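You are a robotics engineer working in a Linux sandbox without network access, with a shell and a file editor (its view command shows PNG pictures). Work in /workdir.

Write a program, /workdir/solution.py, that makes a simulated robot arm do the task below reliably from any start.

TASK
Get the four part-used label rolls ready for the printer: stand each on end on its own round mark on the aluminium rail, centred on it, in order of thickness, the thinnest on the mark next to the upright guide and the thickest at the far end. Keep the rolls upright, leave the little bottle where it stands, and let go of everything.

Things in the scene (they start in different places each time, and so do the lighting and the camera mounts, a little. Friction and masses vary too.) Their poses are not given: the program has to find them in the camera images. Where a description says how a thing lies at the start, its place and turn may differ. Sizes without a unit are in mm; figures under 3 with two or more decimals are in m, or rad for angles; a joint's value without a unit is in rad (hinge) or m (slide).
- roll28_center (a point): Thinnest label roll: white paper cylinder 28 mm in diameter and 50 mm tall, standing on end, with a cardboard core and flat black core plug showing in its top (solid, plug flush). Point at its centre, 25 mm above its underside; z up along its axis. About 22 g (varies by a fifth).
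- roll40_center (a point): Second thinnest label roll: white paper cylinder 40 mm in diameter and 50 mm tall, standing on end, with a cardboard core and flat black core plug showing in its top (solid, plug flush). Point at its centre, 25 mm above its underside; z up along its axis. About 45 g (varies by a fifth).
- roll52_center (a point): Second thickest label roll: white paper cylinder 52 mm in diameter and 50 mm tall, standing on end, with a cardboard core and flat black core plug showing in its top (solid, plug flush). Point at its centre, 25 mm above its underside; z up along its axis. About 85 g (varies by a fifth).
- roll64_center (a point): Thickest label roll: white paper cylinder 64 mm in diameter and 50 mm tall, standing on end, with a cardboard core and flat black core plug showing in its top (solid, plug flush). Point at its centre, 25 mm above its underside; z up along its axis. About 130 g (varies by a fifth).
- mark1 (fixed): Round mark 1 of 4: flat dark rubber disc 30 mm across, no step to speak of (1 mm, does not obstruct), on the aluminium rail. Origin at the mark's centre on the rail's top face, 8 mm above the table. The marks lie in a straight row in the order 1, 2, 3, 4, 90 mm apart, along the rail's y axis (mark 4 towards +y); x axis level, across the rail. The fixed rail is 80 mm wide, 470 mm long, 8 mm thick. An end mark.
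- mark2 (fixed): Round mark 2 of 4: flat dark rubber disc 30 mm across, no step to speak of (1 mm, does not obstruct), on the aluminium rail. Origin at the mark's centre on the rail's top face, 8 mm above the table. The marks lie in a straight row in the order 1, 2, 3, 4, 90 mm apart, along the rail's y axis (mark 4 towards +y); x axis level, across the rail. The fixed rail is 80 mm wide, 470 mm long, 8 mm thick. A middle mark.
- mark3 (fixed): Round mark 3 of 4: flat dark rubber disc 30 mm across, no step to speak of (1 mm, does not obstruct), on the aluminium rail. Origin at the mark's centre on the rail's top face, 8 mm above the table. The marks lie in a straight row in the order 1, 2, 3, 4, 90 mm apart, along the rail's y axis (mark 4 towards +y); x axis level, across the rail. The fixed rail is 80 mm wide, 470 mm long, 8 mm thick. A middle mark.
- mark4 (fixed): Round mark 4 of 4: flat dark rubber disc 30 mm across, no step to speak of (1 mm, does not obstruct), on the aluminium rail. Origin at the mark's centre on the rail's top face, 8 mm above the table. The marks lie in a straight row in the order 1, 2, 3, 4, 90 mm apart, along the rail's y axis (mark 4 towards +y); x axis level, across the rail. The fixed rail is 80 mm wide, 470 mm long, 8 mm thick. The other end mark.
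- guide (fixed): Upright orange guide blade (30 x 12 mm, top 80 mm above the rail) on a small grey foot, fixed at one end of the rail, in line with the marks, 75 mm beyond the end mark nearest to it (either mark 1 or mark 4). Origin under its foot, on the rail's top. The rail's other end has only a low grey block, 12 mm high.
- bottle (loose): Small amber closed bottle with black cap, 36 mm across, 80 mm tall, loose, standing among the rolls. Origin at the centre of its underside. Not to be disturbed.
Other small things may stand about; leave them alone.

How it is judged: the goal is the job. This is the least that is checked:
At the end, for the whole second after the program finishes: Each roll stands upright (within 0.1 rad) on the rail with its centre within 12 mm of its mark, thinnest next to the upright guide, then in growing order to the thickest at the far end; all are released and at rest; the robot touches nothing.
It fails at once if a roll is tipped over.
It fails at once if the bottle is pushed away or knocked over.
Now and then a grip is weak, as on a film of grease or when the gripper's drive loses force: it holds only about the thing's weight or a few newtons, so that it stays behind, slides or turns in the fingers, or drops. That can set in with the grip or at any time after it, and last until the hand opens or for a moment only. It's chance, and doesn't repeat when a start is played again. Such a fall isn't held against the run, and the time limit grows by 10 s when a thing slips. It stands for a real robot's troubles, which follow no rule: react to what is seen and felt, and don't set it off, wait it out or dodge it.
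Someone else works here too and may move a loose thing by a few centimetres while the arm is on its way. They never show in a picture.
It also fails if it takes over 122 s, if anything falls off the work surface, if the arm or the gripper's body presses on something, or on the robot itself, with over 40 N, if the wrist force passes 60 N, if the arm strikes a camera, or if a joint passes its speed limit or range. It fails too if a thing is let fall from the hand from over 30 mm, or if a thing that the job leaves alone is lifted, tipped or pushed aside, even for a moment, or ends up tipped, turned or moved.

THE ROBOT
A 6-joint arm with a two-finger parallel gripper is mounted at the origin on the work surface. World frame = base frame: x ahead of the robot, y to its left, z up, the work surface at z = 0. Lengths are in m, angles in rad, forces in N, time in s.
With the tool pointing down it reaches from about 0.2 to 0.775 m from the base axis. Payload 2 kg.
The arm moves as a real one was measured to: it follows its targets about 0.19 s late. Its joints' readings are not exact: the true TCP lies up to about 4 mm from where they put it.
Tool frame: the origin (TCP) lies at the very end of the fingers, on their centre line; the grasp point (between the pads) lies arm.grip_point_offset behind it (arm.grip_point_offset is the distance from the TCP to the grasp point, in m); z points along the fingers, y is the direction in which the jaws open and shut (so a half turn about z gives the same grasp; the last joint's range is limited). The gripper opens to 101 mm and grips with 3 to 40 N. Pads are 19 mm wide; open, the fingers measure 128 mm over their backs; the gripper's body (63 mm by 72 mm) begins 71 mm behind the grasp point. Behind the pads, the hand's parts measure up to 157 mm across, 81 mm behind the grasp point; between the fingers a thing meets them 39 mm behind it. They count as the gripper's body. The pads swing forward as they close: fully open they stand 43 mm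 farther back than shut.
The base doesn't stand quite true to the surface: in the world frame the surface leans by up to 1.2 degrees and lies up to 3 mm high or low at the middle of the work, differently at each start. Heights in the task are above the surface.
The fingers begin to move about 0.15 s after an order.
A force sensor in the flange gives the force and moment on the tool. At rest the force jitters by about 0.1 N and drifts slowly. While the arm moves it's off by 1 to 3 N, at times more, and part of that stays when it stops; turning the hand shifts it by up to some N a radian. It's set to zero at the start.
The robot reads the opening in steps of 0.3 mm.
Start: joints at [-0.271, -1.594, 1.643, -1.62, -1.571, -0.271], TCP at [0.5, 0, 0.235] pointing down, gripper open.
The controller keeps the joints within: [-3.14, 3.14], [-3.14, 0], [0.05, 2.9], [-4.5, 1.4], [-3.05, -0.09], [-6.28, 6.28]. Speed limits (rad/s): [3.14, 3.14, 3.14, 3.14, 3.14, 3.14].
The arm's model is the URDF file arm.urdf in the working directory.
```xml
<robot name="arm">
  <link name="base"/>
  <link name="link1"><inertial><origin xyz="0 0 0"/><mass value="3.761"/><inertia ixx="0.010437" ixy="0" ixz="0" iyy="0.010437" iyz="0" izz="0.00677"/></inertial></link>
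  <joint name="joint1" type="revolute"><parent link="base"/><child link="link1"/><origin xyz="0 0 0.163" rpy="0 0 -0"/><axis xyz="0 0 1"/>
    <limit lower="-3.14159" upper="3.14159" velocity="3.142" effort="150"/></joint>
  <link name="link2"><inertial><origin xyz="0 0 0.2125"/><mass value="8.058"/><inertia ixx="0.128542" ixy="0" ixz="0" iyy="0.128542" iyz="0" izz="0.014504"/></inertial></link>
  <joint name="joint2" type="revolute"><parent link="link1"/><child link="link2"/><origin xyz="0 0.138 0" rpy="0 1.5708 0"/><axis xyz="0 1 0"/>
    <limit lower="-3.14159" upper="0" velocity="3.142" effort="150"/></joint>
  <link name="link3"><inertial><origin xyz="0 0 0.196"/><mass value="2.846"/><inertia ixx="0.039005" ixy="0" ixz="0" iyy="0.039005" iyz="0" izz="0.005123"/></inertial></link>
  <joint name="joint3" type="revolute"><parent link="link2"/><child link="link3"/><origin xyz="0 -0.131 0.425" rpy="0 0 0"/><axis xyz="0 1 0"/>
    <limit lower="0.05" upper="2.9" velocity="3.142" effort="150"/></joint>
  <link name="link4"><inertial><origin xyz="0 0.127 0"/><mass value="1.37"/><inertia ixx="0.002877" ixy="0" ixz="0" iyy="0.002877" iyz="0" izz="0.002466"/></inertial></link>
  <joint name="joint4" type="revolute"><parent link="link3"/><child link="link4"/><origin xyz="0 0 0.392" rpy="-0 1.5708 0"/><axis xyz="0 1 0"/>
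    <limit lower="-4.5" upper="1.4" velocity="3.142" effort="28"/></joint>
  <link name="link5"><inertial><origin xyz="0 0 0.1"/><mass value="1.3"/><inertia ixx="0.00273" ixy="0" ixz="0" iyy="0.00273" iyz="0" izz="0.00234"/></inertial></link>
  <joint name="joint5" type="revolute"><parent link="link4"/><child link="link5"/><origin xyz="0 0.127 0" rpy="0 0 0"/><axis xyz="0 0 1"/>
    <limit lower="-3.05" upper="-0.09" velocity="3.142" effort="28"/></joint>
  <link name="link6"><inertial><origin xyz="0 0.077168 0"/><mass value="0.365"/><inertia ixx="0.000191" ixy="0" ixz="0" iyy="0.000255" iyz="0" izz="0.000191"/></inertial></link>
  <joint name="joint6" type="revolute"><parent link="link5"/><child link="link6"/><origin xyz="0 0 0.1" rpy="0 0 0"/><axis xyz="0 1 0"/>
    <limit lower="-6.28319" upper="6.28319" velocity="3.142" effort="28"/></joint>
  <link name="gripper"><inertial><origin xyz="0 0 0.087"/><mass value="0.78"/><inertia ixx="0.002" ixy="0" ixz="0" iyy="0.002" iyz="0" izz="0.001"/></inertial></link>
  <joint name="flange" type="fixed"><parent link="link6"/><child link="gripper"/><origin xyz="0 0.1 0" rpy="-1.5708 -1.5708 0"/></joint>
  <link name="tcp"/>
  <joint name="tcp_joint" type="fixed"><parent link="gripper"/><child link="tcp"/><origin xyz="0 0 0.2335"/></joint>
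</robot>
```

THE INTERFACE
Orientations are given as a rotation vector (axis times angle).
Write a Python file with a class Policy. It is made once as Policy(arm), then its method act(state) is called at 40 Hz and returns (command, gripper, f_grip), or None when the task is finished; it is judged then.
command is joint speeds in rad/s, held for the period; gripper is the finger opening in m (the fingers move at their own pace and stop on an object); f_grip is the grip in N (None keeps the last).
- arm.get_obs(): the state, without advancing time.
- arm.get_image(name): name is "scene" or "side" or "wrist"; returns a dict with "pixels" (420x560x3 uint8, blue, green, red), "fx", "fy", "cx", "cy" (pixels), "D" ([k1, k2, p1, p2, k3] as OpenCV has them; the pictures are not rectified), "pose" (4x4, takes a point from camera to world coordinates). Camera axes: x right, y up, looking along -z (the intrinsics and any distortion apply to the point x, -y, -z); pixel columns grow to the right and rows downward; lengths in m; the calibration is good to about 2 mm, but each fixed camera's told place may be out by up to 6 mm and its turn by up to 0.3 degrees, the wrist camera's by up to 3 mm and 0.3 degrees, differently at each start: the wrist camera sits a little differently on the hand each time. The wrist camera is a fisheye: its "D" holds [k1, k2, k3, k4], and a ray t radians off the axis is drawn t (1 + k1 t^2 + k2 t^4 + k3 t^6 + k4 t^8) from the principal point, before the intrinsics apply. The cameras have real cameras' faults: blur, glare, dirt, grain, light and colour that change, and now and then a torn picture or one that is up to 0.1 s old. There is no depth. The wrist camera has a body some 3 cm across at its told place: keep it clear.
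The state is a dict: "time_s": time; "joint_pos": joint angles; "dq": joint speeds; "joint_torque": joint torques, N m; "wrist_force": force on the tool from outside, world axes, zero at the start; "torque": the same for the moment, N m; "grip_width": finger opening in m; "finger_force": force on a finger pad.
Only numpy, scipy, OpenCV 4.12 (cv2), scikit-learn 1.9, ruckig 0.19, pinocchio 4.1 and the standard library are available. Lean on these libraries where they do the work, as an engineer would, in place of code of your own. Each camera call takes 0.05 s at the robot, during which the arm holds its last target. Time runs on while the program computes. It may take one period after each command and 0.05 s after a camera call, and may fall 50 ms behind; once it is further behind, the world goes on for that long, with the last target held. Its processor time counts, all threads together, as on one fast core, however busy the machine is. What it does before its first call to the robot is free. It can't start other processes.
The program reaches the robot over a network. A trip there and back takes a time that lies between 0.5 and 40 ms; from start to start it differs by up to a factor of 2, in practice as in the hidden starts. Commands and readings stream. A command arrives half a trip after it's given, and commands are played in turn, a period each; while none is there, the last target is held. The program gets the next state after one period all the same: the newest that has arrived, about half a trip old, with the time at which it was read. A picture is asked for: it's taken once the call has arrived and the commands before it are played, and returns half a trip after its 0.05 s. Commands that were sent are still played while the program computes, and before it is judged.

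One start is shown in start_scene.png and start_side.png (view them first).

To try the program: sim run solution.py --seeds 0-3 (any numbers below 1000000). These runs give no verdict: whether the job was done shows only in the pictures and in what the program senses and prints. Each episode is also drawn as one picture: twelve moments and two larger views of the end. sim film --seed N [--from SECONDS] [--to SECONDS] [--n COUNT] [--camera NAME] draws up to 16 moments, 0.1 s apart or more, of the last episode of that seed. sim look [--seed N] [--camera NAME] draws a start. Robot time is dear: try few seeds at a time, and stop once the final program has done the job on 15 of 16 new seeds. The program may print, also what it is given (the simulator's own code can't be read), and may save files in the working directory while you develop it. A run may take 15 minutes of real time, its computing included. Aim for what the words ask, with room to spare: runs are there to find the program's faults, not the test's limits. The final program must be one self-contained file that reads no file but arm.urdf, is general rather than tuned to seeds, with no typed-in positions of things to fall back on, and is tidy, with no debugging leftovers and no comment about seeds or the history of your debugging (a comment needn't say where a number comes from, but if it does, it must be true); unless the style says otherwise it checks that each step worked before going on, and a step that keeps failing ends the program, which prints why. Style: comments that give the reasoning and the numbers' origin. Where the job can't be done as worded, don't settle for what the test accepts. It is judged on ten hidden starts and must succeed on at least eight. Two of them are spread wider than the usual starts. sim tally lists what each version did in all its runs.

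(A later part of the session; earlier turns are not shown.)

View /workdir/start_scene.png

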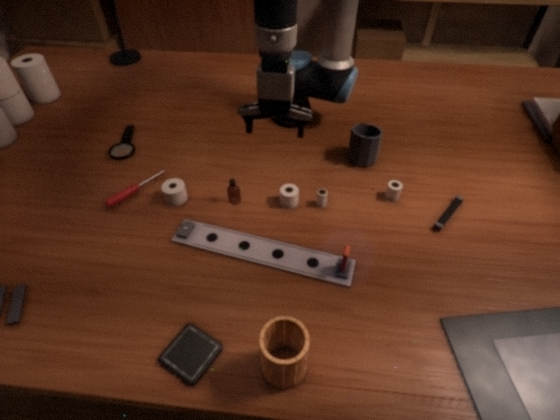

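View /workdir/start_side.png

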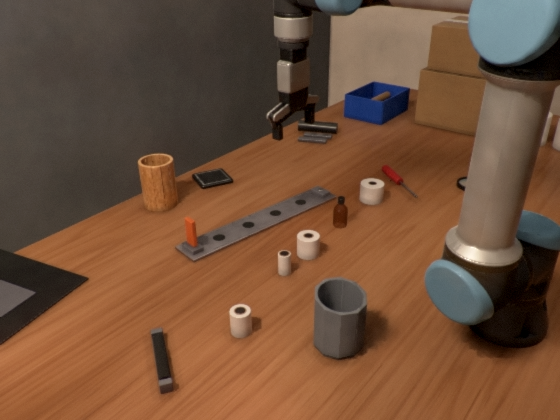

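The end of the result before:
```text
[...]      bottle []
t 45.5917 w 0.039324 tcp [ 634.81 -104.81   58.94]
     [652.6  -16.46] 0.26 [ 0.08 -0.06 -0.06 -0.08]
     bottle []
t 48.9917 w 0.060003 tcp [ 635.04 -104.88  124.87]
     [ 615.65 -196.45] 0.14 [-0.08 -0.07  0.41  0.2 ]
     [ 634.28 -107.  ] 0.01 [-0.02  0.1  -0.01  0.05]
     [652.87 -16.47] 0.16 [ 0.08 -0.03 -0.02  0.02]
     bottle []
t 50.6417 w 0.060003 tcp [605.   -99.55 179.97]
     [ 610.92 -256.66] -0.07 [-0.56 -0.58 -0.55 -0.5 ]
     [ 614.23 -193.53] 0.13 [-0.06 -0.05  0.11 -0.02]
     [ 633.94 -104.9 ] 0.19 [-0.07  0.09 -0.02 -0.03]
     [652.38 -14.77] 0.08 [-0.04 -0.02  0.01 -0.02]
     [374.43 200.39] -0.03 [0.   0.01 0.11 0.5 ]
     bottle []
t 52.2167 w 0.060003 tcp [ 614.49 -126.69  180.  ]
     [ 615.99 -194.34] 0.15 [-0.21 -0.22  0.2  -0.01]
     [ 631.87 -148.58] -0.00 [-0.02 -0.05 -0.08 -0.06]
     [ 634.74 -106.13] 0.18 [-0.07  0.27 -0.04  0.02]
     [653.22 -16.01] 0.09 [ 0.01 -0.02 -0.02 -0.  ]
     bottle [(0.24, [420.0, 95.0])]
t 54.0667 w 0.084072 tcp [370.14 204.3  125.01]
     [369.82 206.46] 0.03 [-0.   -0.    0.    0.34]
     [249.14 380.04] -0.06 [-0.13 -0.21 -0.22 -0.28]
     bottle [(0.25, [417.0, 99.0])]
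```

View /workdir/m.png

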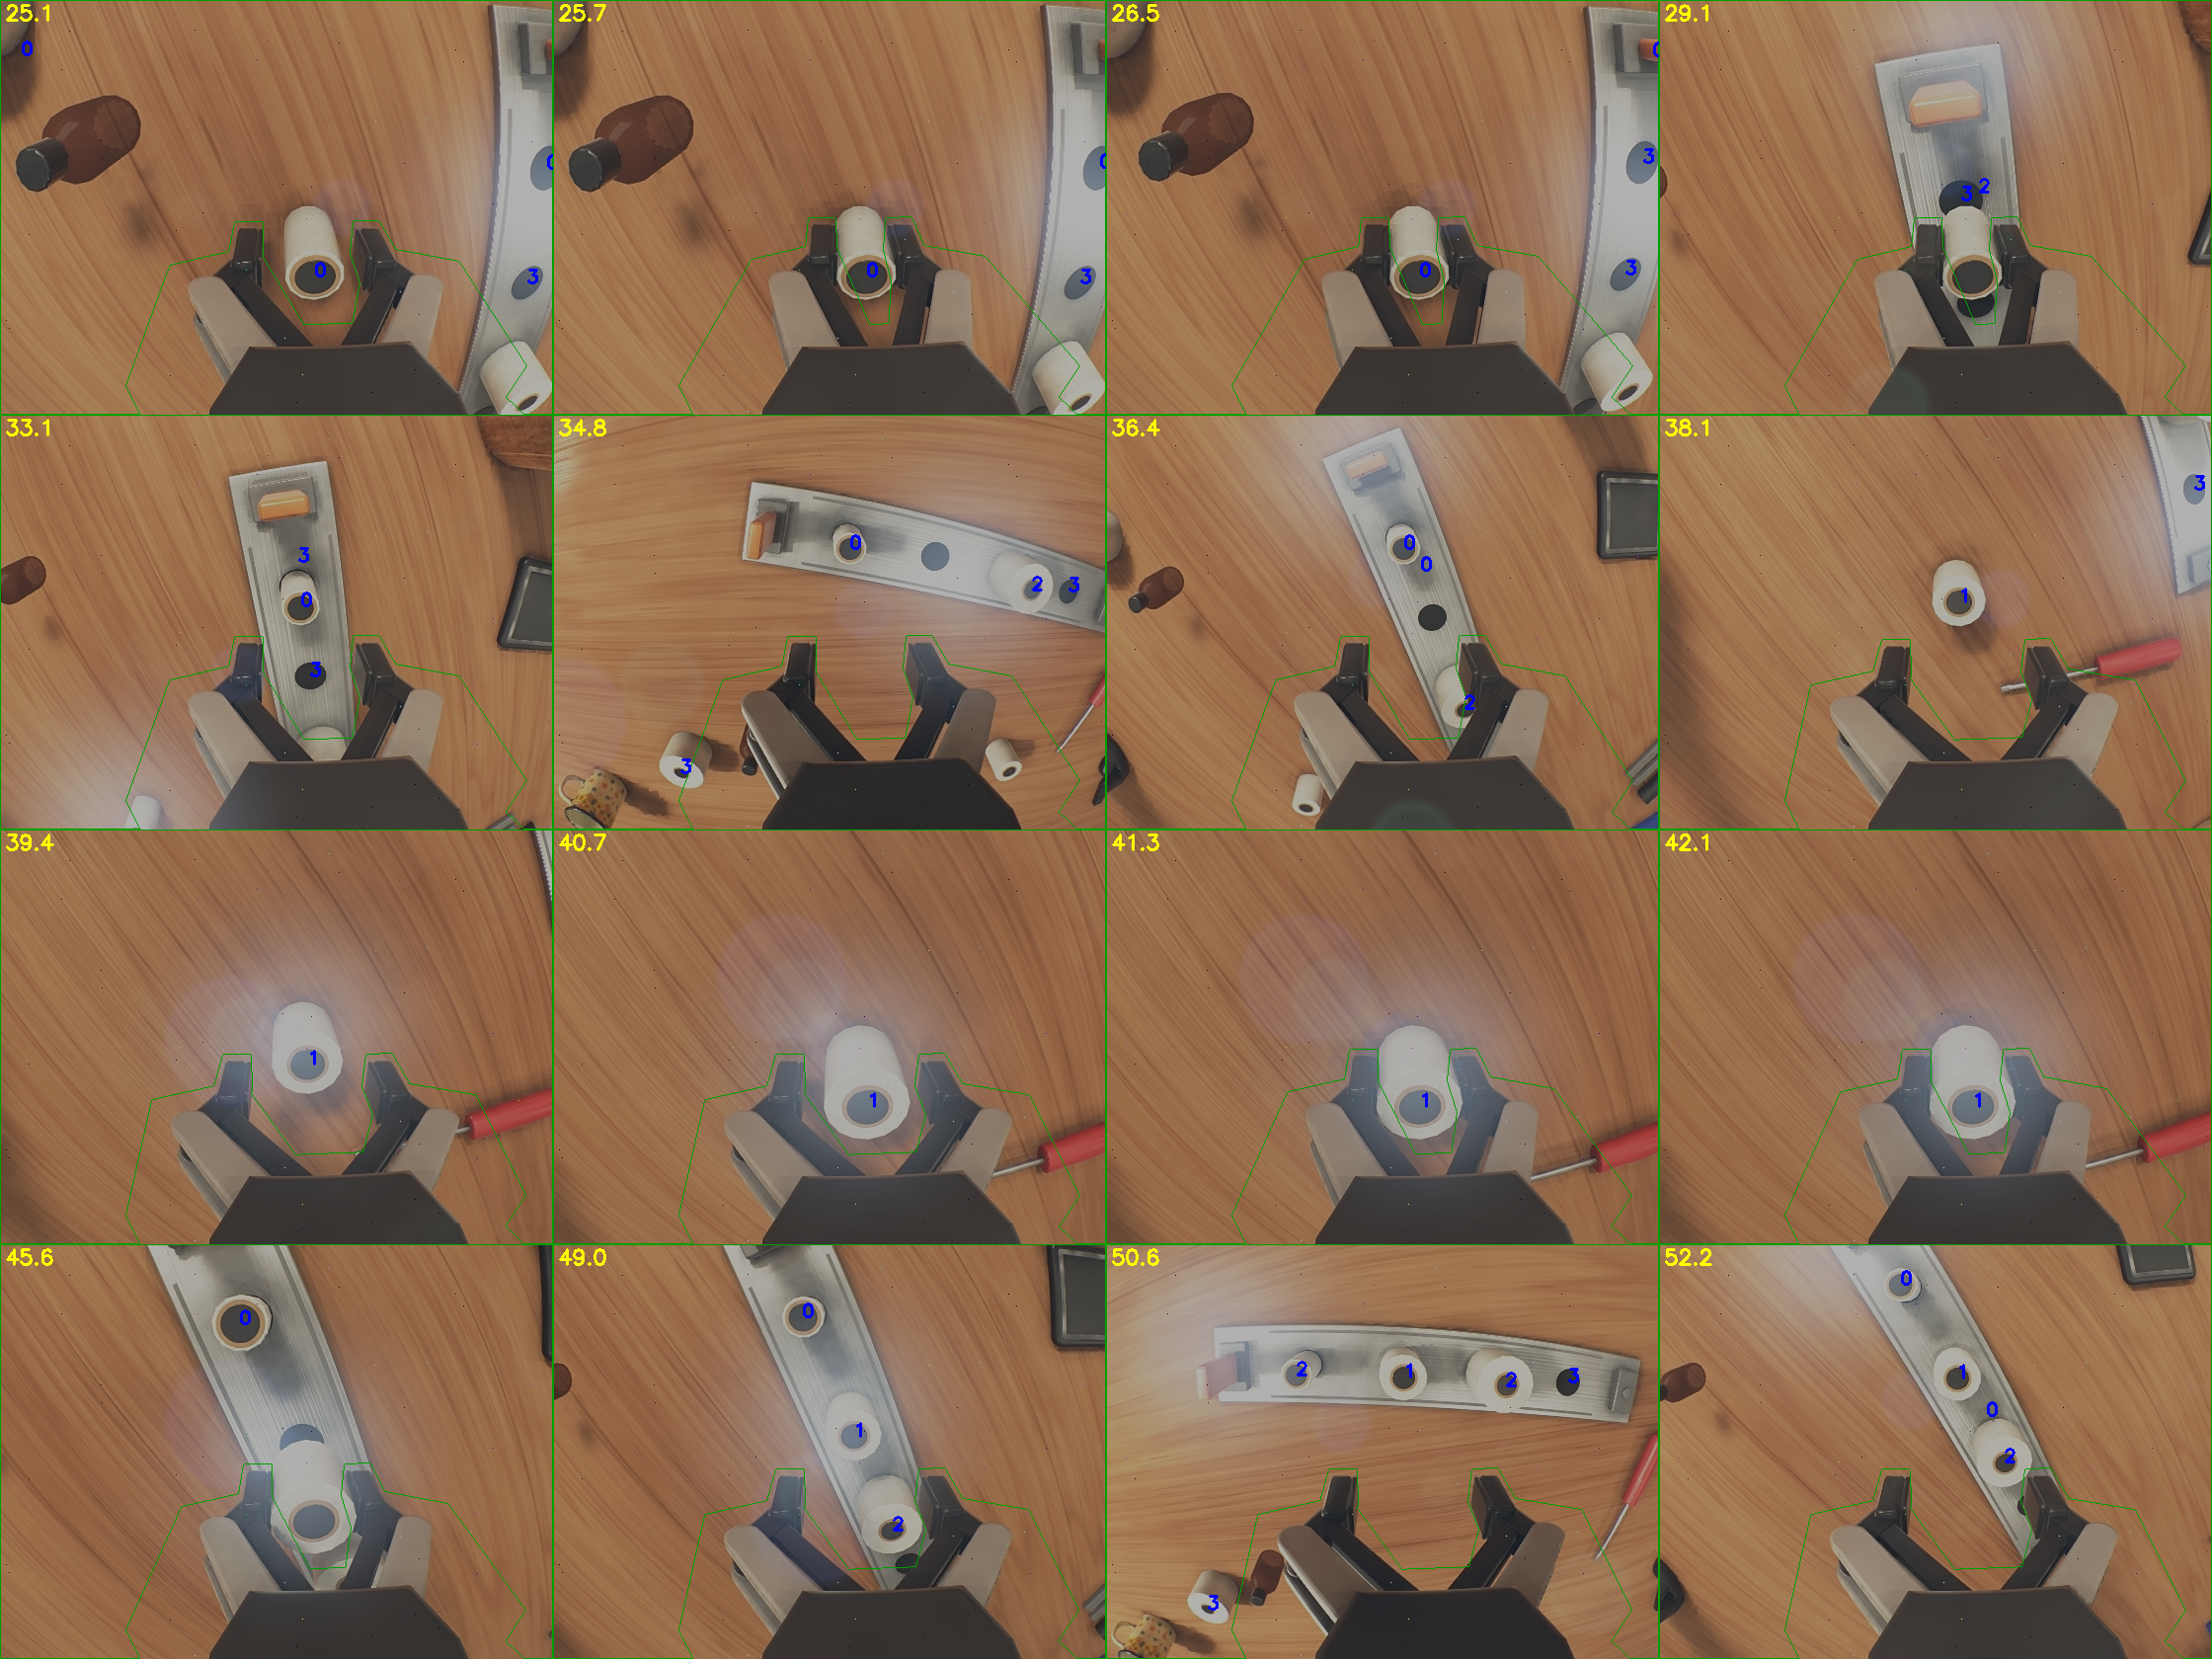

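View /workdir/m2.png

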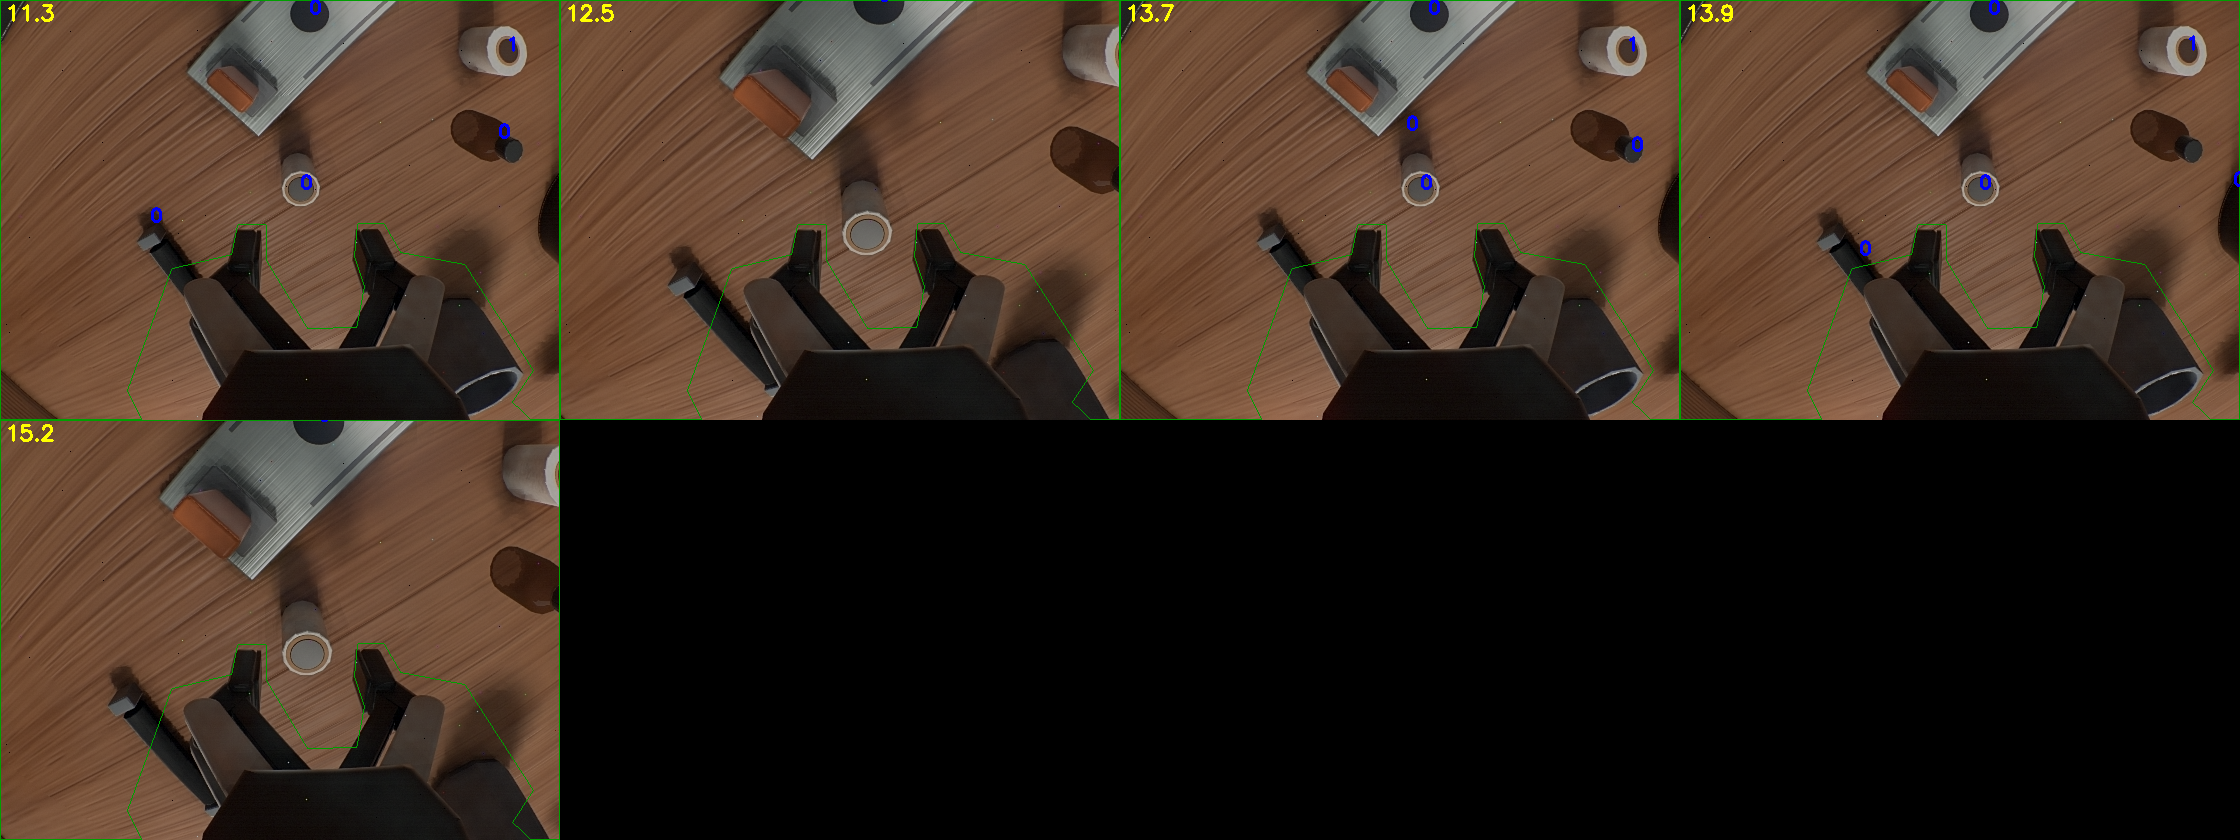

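```bash
cd /workdir; PYTHONPATH=dev python - <<'E'
from ed import *
rep('cv2.medianBlur(image["pixels"], 3)  # removes the dead pixels','image["pixels"]')
between("def find_discs","def find_rolls",'''def find_discs(view, z, radius):
    grid = view.footprint((view.pose[2, 3] - z) / 330)  # cells about the size of the pixels
    picture, in_sight = view.plan(grid, z)
    level = cv2.GaussianBlur(log_level(picture[..., 0]), (0, 0), 0.6)
    score = ring_score(level, in_sight, radius / grid.step)
    fits = (fit_disc(view, xy, z, radius) for xy in peaks(score, grid, 0.35))
    return [xy for xy in fits if xy is not None]


''')
rep("CORE_RADIUS = 0.011  # the plug ends at 9.5 mm and the cardboard at 11.5: one edge from afar","CORE_RADIUS = 0.0117  # where the cardboard ends; the plug ends 2 mm farther in")
rep("@lru_cache\n",""); rep("from functools import lru_cache\n","")
save()
E
cat > dev/prof.py <<'E'
import sys,pickle,cv2,numpy as np,glob
sys.path.insert(0,'.')
import solution as S
out=[]
for f in sorted(glob.glob('data/r*'))+sorted(glob.glob('data/c*'))[3:]:
    im,log=pickle.load(open(f,'rb')); im=[i for i in im if i['name']=='wrist']
    sc=S.Scene(); V=[S.View(i,i['q'],i.get('w',.1007),sc.frames) for i in im]
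    sc.build(V[:6],sum([S.find_rolls(v)+S.find_marks(v) for v in V[:6]],[]))
    for v in (V[:8] if '46293' in f else V[::2]):
        for xy in S.find_discs(v,.054,S.CORE_RADIUS):
            I=v.plan(S.Grid.around(xy,.04,.0005),.054)[0].astype('uint8')[:160,:160]
            r,d,c=S.spokes(v,xy,.054,.04); p=np.median(c,0); G=np.zeros((110,160,3),'uint8')
            G[:,[38,47,56]]=70
            for k in range(3): cv2.polylines(G,[np.c_[np.arange(160),109-p[:,k]*.48].astype(int)],False,[int(255*(k==j)) for j in range(3)])
            cb,rim=S.roll_evidence(v,xy,.054); cv2.putText(I,'%.2f %d %.2f'%(cb,rim.argmax(),rim.max()),(2,12),0,.45,(255,255,0))
            out.append(np.vstack([I,G]))
print(len(out)); out=out[::max(1,round(len(out)/91))][:91]
while len(out)%13: out.append(0*out[0])
cv2.imwrite('m.png',np.vstack([np.hstack(out[k:k+13]) for k in range(0,len(out),13)]))
E
python dev/prof.py
```

View /workdir/m.png

```text
241
```

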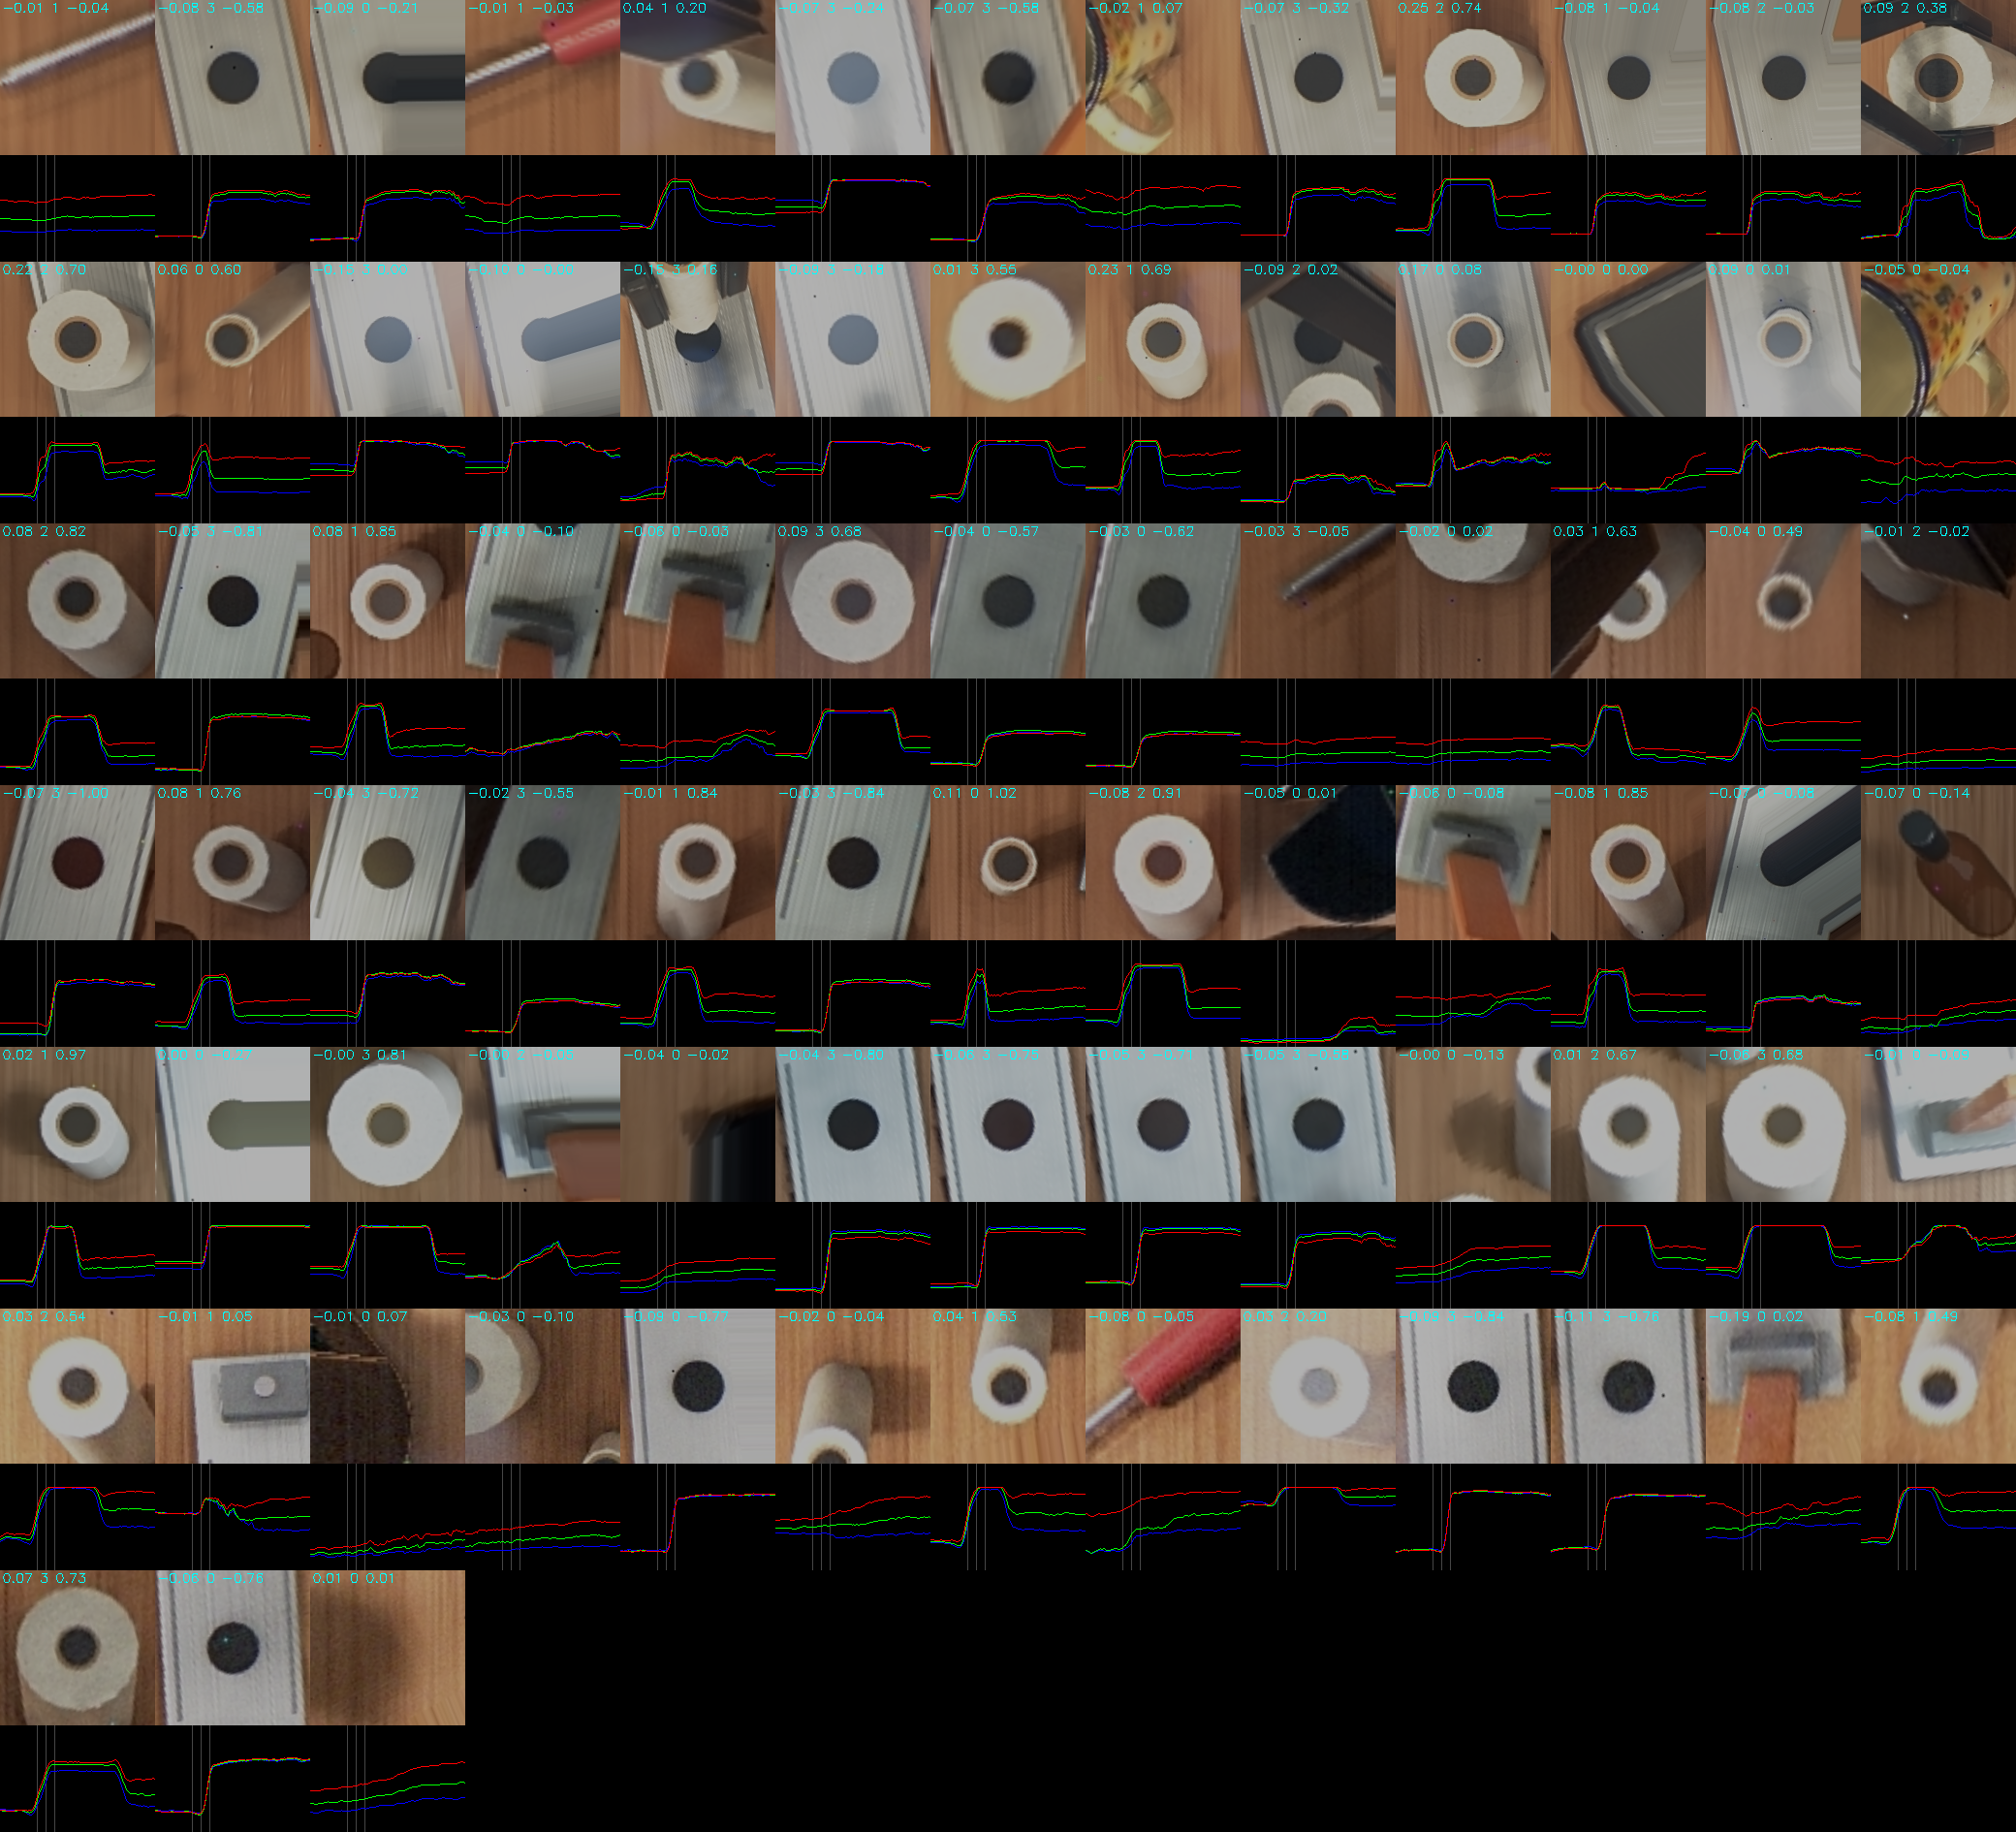

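```bash
cd /workdir; cat > dev/fl.py <<'E'
import sys,pickle,numpy as np
np.set_printoptions(precision=1,suppress=True,linewidth=170)
im,log=pickle.load(open(sys.argv[1],'rb'))
for k,(s,r,a,p) in enumerate(log):
    if float(sys.argv[2])<=s['time_s']<=float(sys.argv[3]) and k%int(sys.argv[4])==0 and r: print('%.2f'%s['time_s'],'aim z %.1f'%(a[2]*1e3),p*[1e3,1e3,1e3,57.3],'F',s['wrist_force'],'w %.1f/%.1f ff %.1f'%(s['grip_width']*1e3,r[1]*1e3,s['finger_force']))
E
python dev/fl.py data/r14018_35942.pkl 29.1 32.2 3; echo;  python dev/fl.py data/r14018_35942.pkl 46.2 48.2 2; python dev/fl.py data/r14018_35942.pkl 25.1 26.2 2; python dev/off.py data/r14018_35942.pkl
```

View /workdir/m.png

```text
29.11 aim z 61.4 [653.7 -15.6  61.3  68.6] F [-0.6  2.1 -0.3] w 27.1/20.0 ff 17.8
29.23 aim z 60.7 [653.8 -15.6  61.3  68.6] F [-0.9  2.1  0.1] w 27.1/20.0 ff 17.8
29.31 aim z 56.5 [653.9 -15.6  61.3  68.6] F [-0.6  2.1 -0.3] w 27.1/20.0 ff 17.8
29.38 aim z 49.3 [654.  -15.6  60.5  68.6] F [-0.9  1.8  0.1] w 27.1/20.0 ff 17.8
29.46 aim z 41.8 [654.  -15.6  57.7  68.6] F [-0.4  2.1  0.9] w 27.1/20.0 ff 17.8
29.53 aim z 34.4 [654.  -15.6  52.8  68.6] F [-0.1  2.4  0.4] w 27.1/20.0 ff 17.8
29.61 aim z 28.9 [654.  -15.6  46.5  68.6] F [-0.2  2.   0.4] w 27.1/20.0 ff 17.8
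29.68 aim z 27.4 [654.  -15.6  39.8  68.6] F [-0.4  2.4 -0.2] w 27.1/20.0 ff 17.8
29.76 aim z 27.4 [653.8 -15.5  34.2  68.6] F [-1.5  2.2 -0.6] w 27.1/20.0 ff 17.8
29.83 aim z 27.4 [653.8 -15.5  30.8  68.6] F [-0.8  1.8 -0.4] w 27.1/20.0 ff 17.8
29.91 aim z 27.4 [653.8 -15.5  28.9  68.6] F [-0.7  2.3 -0.7] w 27.1/20.0 ff 17.8
29.98 aim z 27.4 [653.8 -15.5  28.1  68.6] F [-0.5  1.6 -0. ] w 27.1/20.0 ff 17.8
30.06 aim z 27.4 [653.9 -15.5  27.7  68.6] F [-0.7  1.9  0.1] w 27.1/20.0 ff 17.8
30.13 aim z 26.6 [653.9 -15.5  27.5  68.6] F [-0.1  1.8  0.2] w 27.1/20.0 ff 17.8
30.21 aim z 25.7 [653.9 -15.6  27.3  68.6] F [-0.4  2.4  0.1] w 27.1/20.0 ff 17.8
30.28 aim z 24.8 [653.9 -15.6  26.9  68.6] F [-0.4  2.3  0.2] w 27.1/20.0 ff 17.8
30.36 aim z 23.9 [653.9 -15.6  26.2  68.6] F [-0.4  2.2  0.6] w 27.1/20.0 ff 17.8
30.43 aim z 23.0 [653.9 -15.6  25.4  68.6] F [-0.4  2.3  0.4] w 27.1/20.0 ff 17.8
30.51 aim z 22.1 [653.9 -15.6  24.6  68.6] F [-0.9  2.  -0.2] w 27.1/20.0 ff 17.8
30.58 aim z 21.2 [653.9 -15.6  23.7  68.6] F [0.2 2.2 0.1] w 27.1/20.0 ff 17.8
30.66 aim z 20.3 [653.9 -15.6  22.8  68.6] F [-0.7  2.2  0.2] w 27.1/20.0 ff 17.8
30.73 aim z 19.4 [653.9 -15.5  21.9  68.6] F [-0.   2.3  0.2] w 27.1/20.0 ff 17.8
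30.81 aim z 18.5 [653.9 -15.6  21.1  68.6] F [-0.4  2.4  1.8] w 27.1/20.0 ff 17.9
30.88 aim z 17.6 [654.  -15.5  20.3  68.6] F [-0.6  2.2  1.9] w 27.1/20.0 ff 17.9
30.96 aim z 16.7 [654.  -15.5  19.4  68.6] F [-1.2  2.   2.2] w 27.1/20.0 ff 17.9
31.03 aim z 15.8 [654.  -15.5  18.5  68.6] F [-1.1  2.3  1.9] w 27.1/20.0 ff 17.9
31.11 aim z 15.4 [654.  -15.6  17.6  68.6] F [-0.6  2.   2. ] w 27.1/20.0 ff 17.9
31.18 aim z 15.4 [654.  -15.5  16.7  68.6] F [-1.2  1.9  1.6] w 27.1/20.0 ff 17.9
31.26 aim z 15.4 [654.  -15.6  16.1  68.6] F [-0.7  2.4  1.6] w 27.1/20.0 ff 17.9
31.33 aim z 15.4 [654.  -15.6  15.8  68.6] F [-0.2  2.2  1.7] w 27.1/20.0 ff 17.9
31.41 aim z 15.4 [654.  -15.6  15.6  68.6] F [-0.7  2.8  1.8] w 27.1/48.0 ff 17.9
31.48 aim z 15.4 [654.  -15.6  15.6  68.6] F [-0.5  2.6  1.5] w 27.1/48.0 ff 17.9
31.56 aim z 15.4 [653.9 -15.5  15.5  68.6] F [-0.2  2.7  0.2] w 32.2/48.0 ff 0.0
31.63 aim z 15.4 [653.9 -15.6  15.4  68.6] F [-0.3  2.9 -0.1] w 41.7/48.0 ff 0.0
31.71 aim z 15.4 [653.9 -15.6  15.4  68.6] F [0.  2.3 0.3] w 47.8/48.0 ff 0.0
31.78 aim z 15.4 [653.9 -15.6  15.4  68.6] F [-0.4  2.7  0.2] w 48.1/48.0 ff 0.0
31.86 aim z 15.6 [653.9 -15.6  15.4  68.6] F [-0.1  2.8  0.3] w 48.1/48.0 ff 0.0
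31.93 aim z 18.4 [653.9 -15.6  15.4  68.6] F [ 0.   2.7 -0.1] w 48.1/48.0 ff 0.0
32.01 aim z 25.6 [653.8 -15.5  15.8  68.6] F [-0.5  2.9 -0.4] w 48.1/48.0 ff 0.0
32.08 aim z 37.4 [653.7 -15.5  17.8  68.6] F [-0.5  2.  -1.7] w 48.1/48.0 ff 0.0
32.16 aim z 53.5 [653.7 -15.6  22.9  68.6] F [-0.3  2.6 -1.1] w 48.1/48.0 ff 0.0

46.24 aim z 25.2 [ 634.9 -104.8   30.5   55.9] F [ 0.2  1.2 -1.2] w 39.3/32.0 ff 18.8
46.29 aim z 25.2 [ 634.9 -104.8   28.5   55.9] F [ 0.   1.7 -1. ] w 39.3/32.0 ff 18.8
46.34 aim z 25.2 [ 634.9 -104.8   27.1   55.9] F [ 0.   2.1 -0.7] w 39.3/32.0 ff 18.8
46.39 aim z 25.2 [ 634.9 -104.8   26.3   55.9] F [-0.2  2.1  0.3] w 39.3/32.0 ff 18.8
46.44 aim z 25.2 [ 634.9 -104.8   25.8   55.9] F [-0.6  2.   0.3] w 39.3/32.0 ff 18.8
46.49 aim z 25.2 [ 634.9 -104.8   25.6   55.9] F [0.4 2.3 0.6] w 39.3/32.0 ff 18.8
46.54 aim z 24.7 [ 634.9 -104.8   25.4   55.9] F [ 0.3  2.5 -0.3] w 39.3/32.0 ff 18.8
46.59 aim z 24.1 [ 634.9 -104.8   25.3   55.9] F [ 0.1  1.8 -0.7] w 39.3/32.0 ff 18.8
46.64 aim z 23.5 [ 635.  -104.8   25.1   55.9] F [ 0.1  2.3 -0.6] w 39.3/32.0 ff 18.8
46.69 aim z 22.9 [ 635.  -104.8   24.8   55.9] F [-0.   2.4 -0.5] w 39.3/32.0 ff 18.8
46.74 aim z 22.3 [ 635.  -104.8   24.4   55.9] F [-0.4  2.1 -0.5] w 39.3/32.0 ff 18.8
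46.79 aim z 21.7 [ 635.  -104.8   24.    55.9] F [ 0.   1.8 -0. ] w 39.3/32.0 ff 18.8
46.84 aim z 21.1 [ 635.  -104.8   23.5   55.9] F [0.2 1.9 0.1] w 39.3/32.0 ff 18.8
46.89 aim z 20.5 [ 635.  -104.8   22.9   55.9] F [0.4 1.8 0.3] w 39.3/32.0 ff 18.8
46.94 aim z 19.9 [ 635.  -104.8   22.3   55.9] F [ 0.6  1.3 -0.1] w 39.3/32.0 ff 18.8
46.99 aim z 19.3 [ 634.9 -104.8   21.7   55.9] F [ 0.2  1.4 -0. ] w 39.3/32.0 ff 18.8
47.04 aim z 18.7 [ 634.9 -104.8   21.1   55.9] F [ 0.4  1.8 -0.2] w 39.3/32.0 ff 18.8
47.09 aim z 18.1 [ 634.9 -104.8   20.6   55.9] F [-0.2  1.7 -0.3] w 39.3/32.0 ff 18.8
47.14 aim z 17.5 [ 634.9 -104.8   20.    55.9] F [-0.4  1.4 -0.7] w 39.3/32.0 ff 18.8
47.19 aim z 19.5 [ 635.  -104.9   19.5   55.9] F [-2.9  2.   7.8] w 39.3/32.0 ff 19.3
47.24 aim z 19.5 [ 635.3 -105.    19.4   55.9] F [-4.4  2.8 13.8] w 39.3/60.0 ff 19.7
47.29 aim z 19.5 [ 635.3 -105.    19.5   55.9] F [-2.7  2.3  9.1] w 39.3/60.0 ff 19.4
47.34 aim z 19.5 [ 635.3 -105.    19.5   55.9] F [-1.1  1.6  5.6] w 39.3/60.0 ff 19.2
47.39 aim z 19.5 [ 635.3 -105.    19.6   55.9] F [0.1 1.6 3.3] w 39.3/60.0 ff 18.9
47.44 aim z 19.5 [ 635.1 -104.9   19.4   55.9] F [-0.6  1.7  0.5] w 44.4/60.0 ff 0.0
47.49 aim z 19.5 [ 635.  -104.9   19.4   55.9] F [-0.4  1.5  0.5] w 50.5/60.0 ff 0.0
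47.54 aim z 19.5 [ 635.  -104.9   19.4   55.9] F [-0.3  1.4  0.4] w 57.0/60.0 ff 0.0
47.59 aim z 19.5 [ 635.  -104.9   19.4   55.9] F [-0.3  1.4  0.2] w 60.0/60.0 ff 0.0
47.64 aim z 19.5 [ 635.  -104.9   19.5   55.9] F [-0.3  1.7  0.2] w 60.0/60.0 ff 0.0
47.69 aim z 19.5 [ 635.  -104.9   19.5   55.9] F [0.1 2.  0.1] w 60.0/60.0 ff 0.0
47.74 aim z 19.7 [ 635.  -104.9   19.5   55.9] F [-0.2  1.5  0. ] w 60.0/60.0 ff 0.0
47.79 aim z 21.1 [ 635.  -104.9   19.5   55.9] F [-0.2  1.5  0. ] w 60.0/60.0 ff 0.0
47.84 aim z 24.4 [ 635.  -104.9   19.5   55.9] F [-0.3  1.5  0.2] w 60.0/60.0 ff 0.0
47.89 aim z 29.8 [ 634.9 -104.8   19.9   55.9] F [ 0.5  2.4 -0.1] w 60.0/60.0 ff 0.0
47.94 aim z 37.1 [ 634.9 -104.8   21.    55.9] F [ 0.2  1.6 -1. ] w 60.0/60.0 ff 0.0
47.99 aim z 46.4 [ 634.8 -104.8   23.3   55.9] F [ 0.3  1.4 -1.1] w 60.0/60.0 ff 0.0
48.04 aim z 57.7 [ 634.8 -104.8   27.1   55.9] F [-0.3  1.8 -1.1] w 60.0/60.0 ff 0.0
48.09 aim z 70.0 [ 634.8 -104.8   32.5   55.9] F [ 0.3  1.6 -1. ] w 60.0/60.0 ff 0.0
48.14 aim z 82.5 [ 634.9 -104.8   39.7   55.9] F [ 0.2  1.4 -1.7] w 60.0/60.0 ff 0.0
48.19 aim z 94.3 [ 635.  -104.9   48.6   55.9] F [-0.2  1.7 -1.9] w 60.0/60.0 ff 0.0
25.13 aim z 12.4 [493.6   0.2  12.5  68.6] F [0.2 1.9 0.5] w 48.1/20.0 ff 0.0
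25.23 aim z 12.4 [493.7   0.2  12.4  68.6] F [0.1 2.2 0.2] w 48.1/20.0 ff 0.0
25.28 aim z 12.4 [493.7   0.2  12.4  68.6] F [-0.1  2.   0.2] w 48.1/20.0 ff 0.0
25.33 aim z 12.4 [493.7   0.2  12.4  68.6] F [0.3 2.  0.3] w 48.1/20.0 ff 0.0
25.38 aim z 12.4 [493.7   0.2  12.4  68.6] F [ 0.1  2.  -0.2] w 43.1/20.0 ff 0.0
25.43 aim z 12.4 [493.7   0.2  12.4  68.6] F [-0.3  2.  -0.1] w 36.6/20.0 ff 0.0
25.48 aim z 12.4 [493.7   0.2  12.4  68.6] F [-0.1  2.2 -0.3] w 30.2/20.0 ff 0.0
25.53 aim z 12.4 [493.8   0.1  12.5  68.6] F [-1.1  2.1  4.3] w 27.1/20.0 ff 17.2
25.58 aim z 12.4 [493.8   0.1  12.5  68.6] F [-0.7  2.2  3.5] w 27.1/20.0 ff 17.3
25.63 aim z 12.4 [493.8   0.2  12.5  68.6] F [-0.6  1.9  3.3] w 27.1/20.0 ff 17.3
25.68 aim z 12.4 [493.8   0.2  12.5  68.6] F [-0.8  2.1  3. ] w 27.1/20.0 ff 17.3
25.73 aim z 12.4 [493.8   0.2  12.5  68.6] F [0.1 2.2 1.1] w 27.1/20.0 ff 17.8
25.83 aim z 13.0 [493.8   0.2  12.5  68.6] F [0.  1.9 1.7] w 27.1/20.0 ff 17.8
25.88 aim z 15.3 [493.8   0.2  12.5  68.6] F [0.5 2.  1. ] w 27.1/20.0 ff 17.8
25.93 aim z 18.6 [493.6   0.2  12.6  68.6] F [ 0.4  1.9 -0. ] w 27.1/20.0 ff 17.8
25.98 aim z 21.9 [493.6   0.2  13.2  68.6] F [ 0.2  2.4 -0.4] w 27.1/20.0 ff 17.8
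26.03 aim z 23.9 [493.5   0.2  14.6  68.6] F [ 0.1  2.3 -0.6] w 27.1/20.0 ff 17.8
26.08 aim z 24.4 [493.6   0.2  16.7  68.6] F [-0.5  1.6 -0.5] w 27.1/20.0 ff 17.8
26.13 aim z 24.4 [493.6   0.2  18.9  68.6] F [-0.3  2.3 -0.3] w 27.1/20.0 ff 17.8
26.18 aim z 24.4 [493.7   0.2  20.8  68.6] F [-0.9  2.  -0.2] w 27.1/20.0 ff 17.8
data/r14018_35942.pkl None t 0.85 0.52
 seat [-0.2  1.8  1.3] [ 0.5  1.  -0.1] table [13.4 -2.3 -0. ] -0.8386737738861356 rail [ 625.7 -148.7  258.1] bottle [418.   96.8]
   0 [477.8   8.1] (0, array([0.8, 0.1])) (3, array([0.6, 0.3])) (4, array([0., 0.]))
   1 [ 352.4 -239.2] (0, array([-0.2,  1. ])) (1, array([0.1, 0.8])) (2, array([-0.1,  0.3])) (5, array([0., 0.]))
   2 [ 485.1 -159.2] (0, array([ 0.2, -0.7])) (1, array([ 0.4, -1.2])) (2, array([ 0.6, -0.8])) (5, array([0., 0.]))
   3 [369.2 204.8] (0, array([0.2, 0.2])) (4, array([ 0.4, -0.1])) (5, array([0., 0.]))
   marks [  0.1 272.2   0.1 144.    0.1   0.    0.1   0.1 140.1   0.2   0.2 413.3   0.1   0.1 156.4   0.    0.1  74.3   0.2   0.1   0.1   0.1   0.3   0.3   0.2 260.8 134.3]
   bottle [17.1  0.   0.  53.4 18.5 21.6] [18.8 10.4 12.2 15.9 20.2 33.9]
   guide [array([1.3, 1.7, 7.4, 9. ]), array([1.4, 1.5, 3.1, 1.3])]
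    0 [ 0.  37.6] [68.2 25. ] 0.049 0.03
    1 [  0.  102.6] [ 0.  87.7] 0.049 0.04
    2 [  0.  103.8] [  0.  126.6] 0.049 0.02
    3 [ 0.  -3.8] [ 0.  96.5] 0.165 0.21
```

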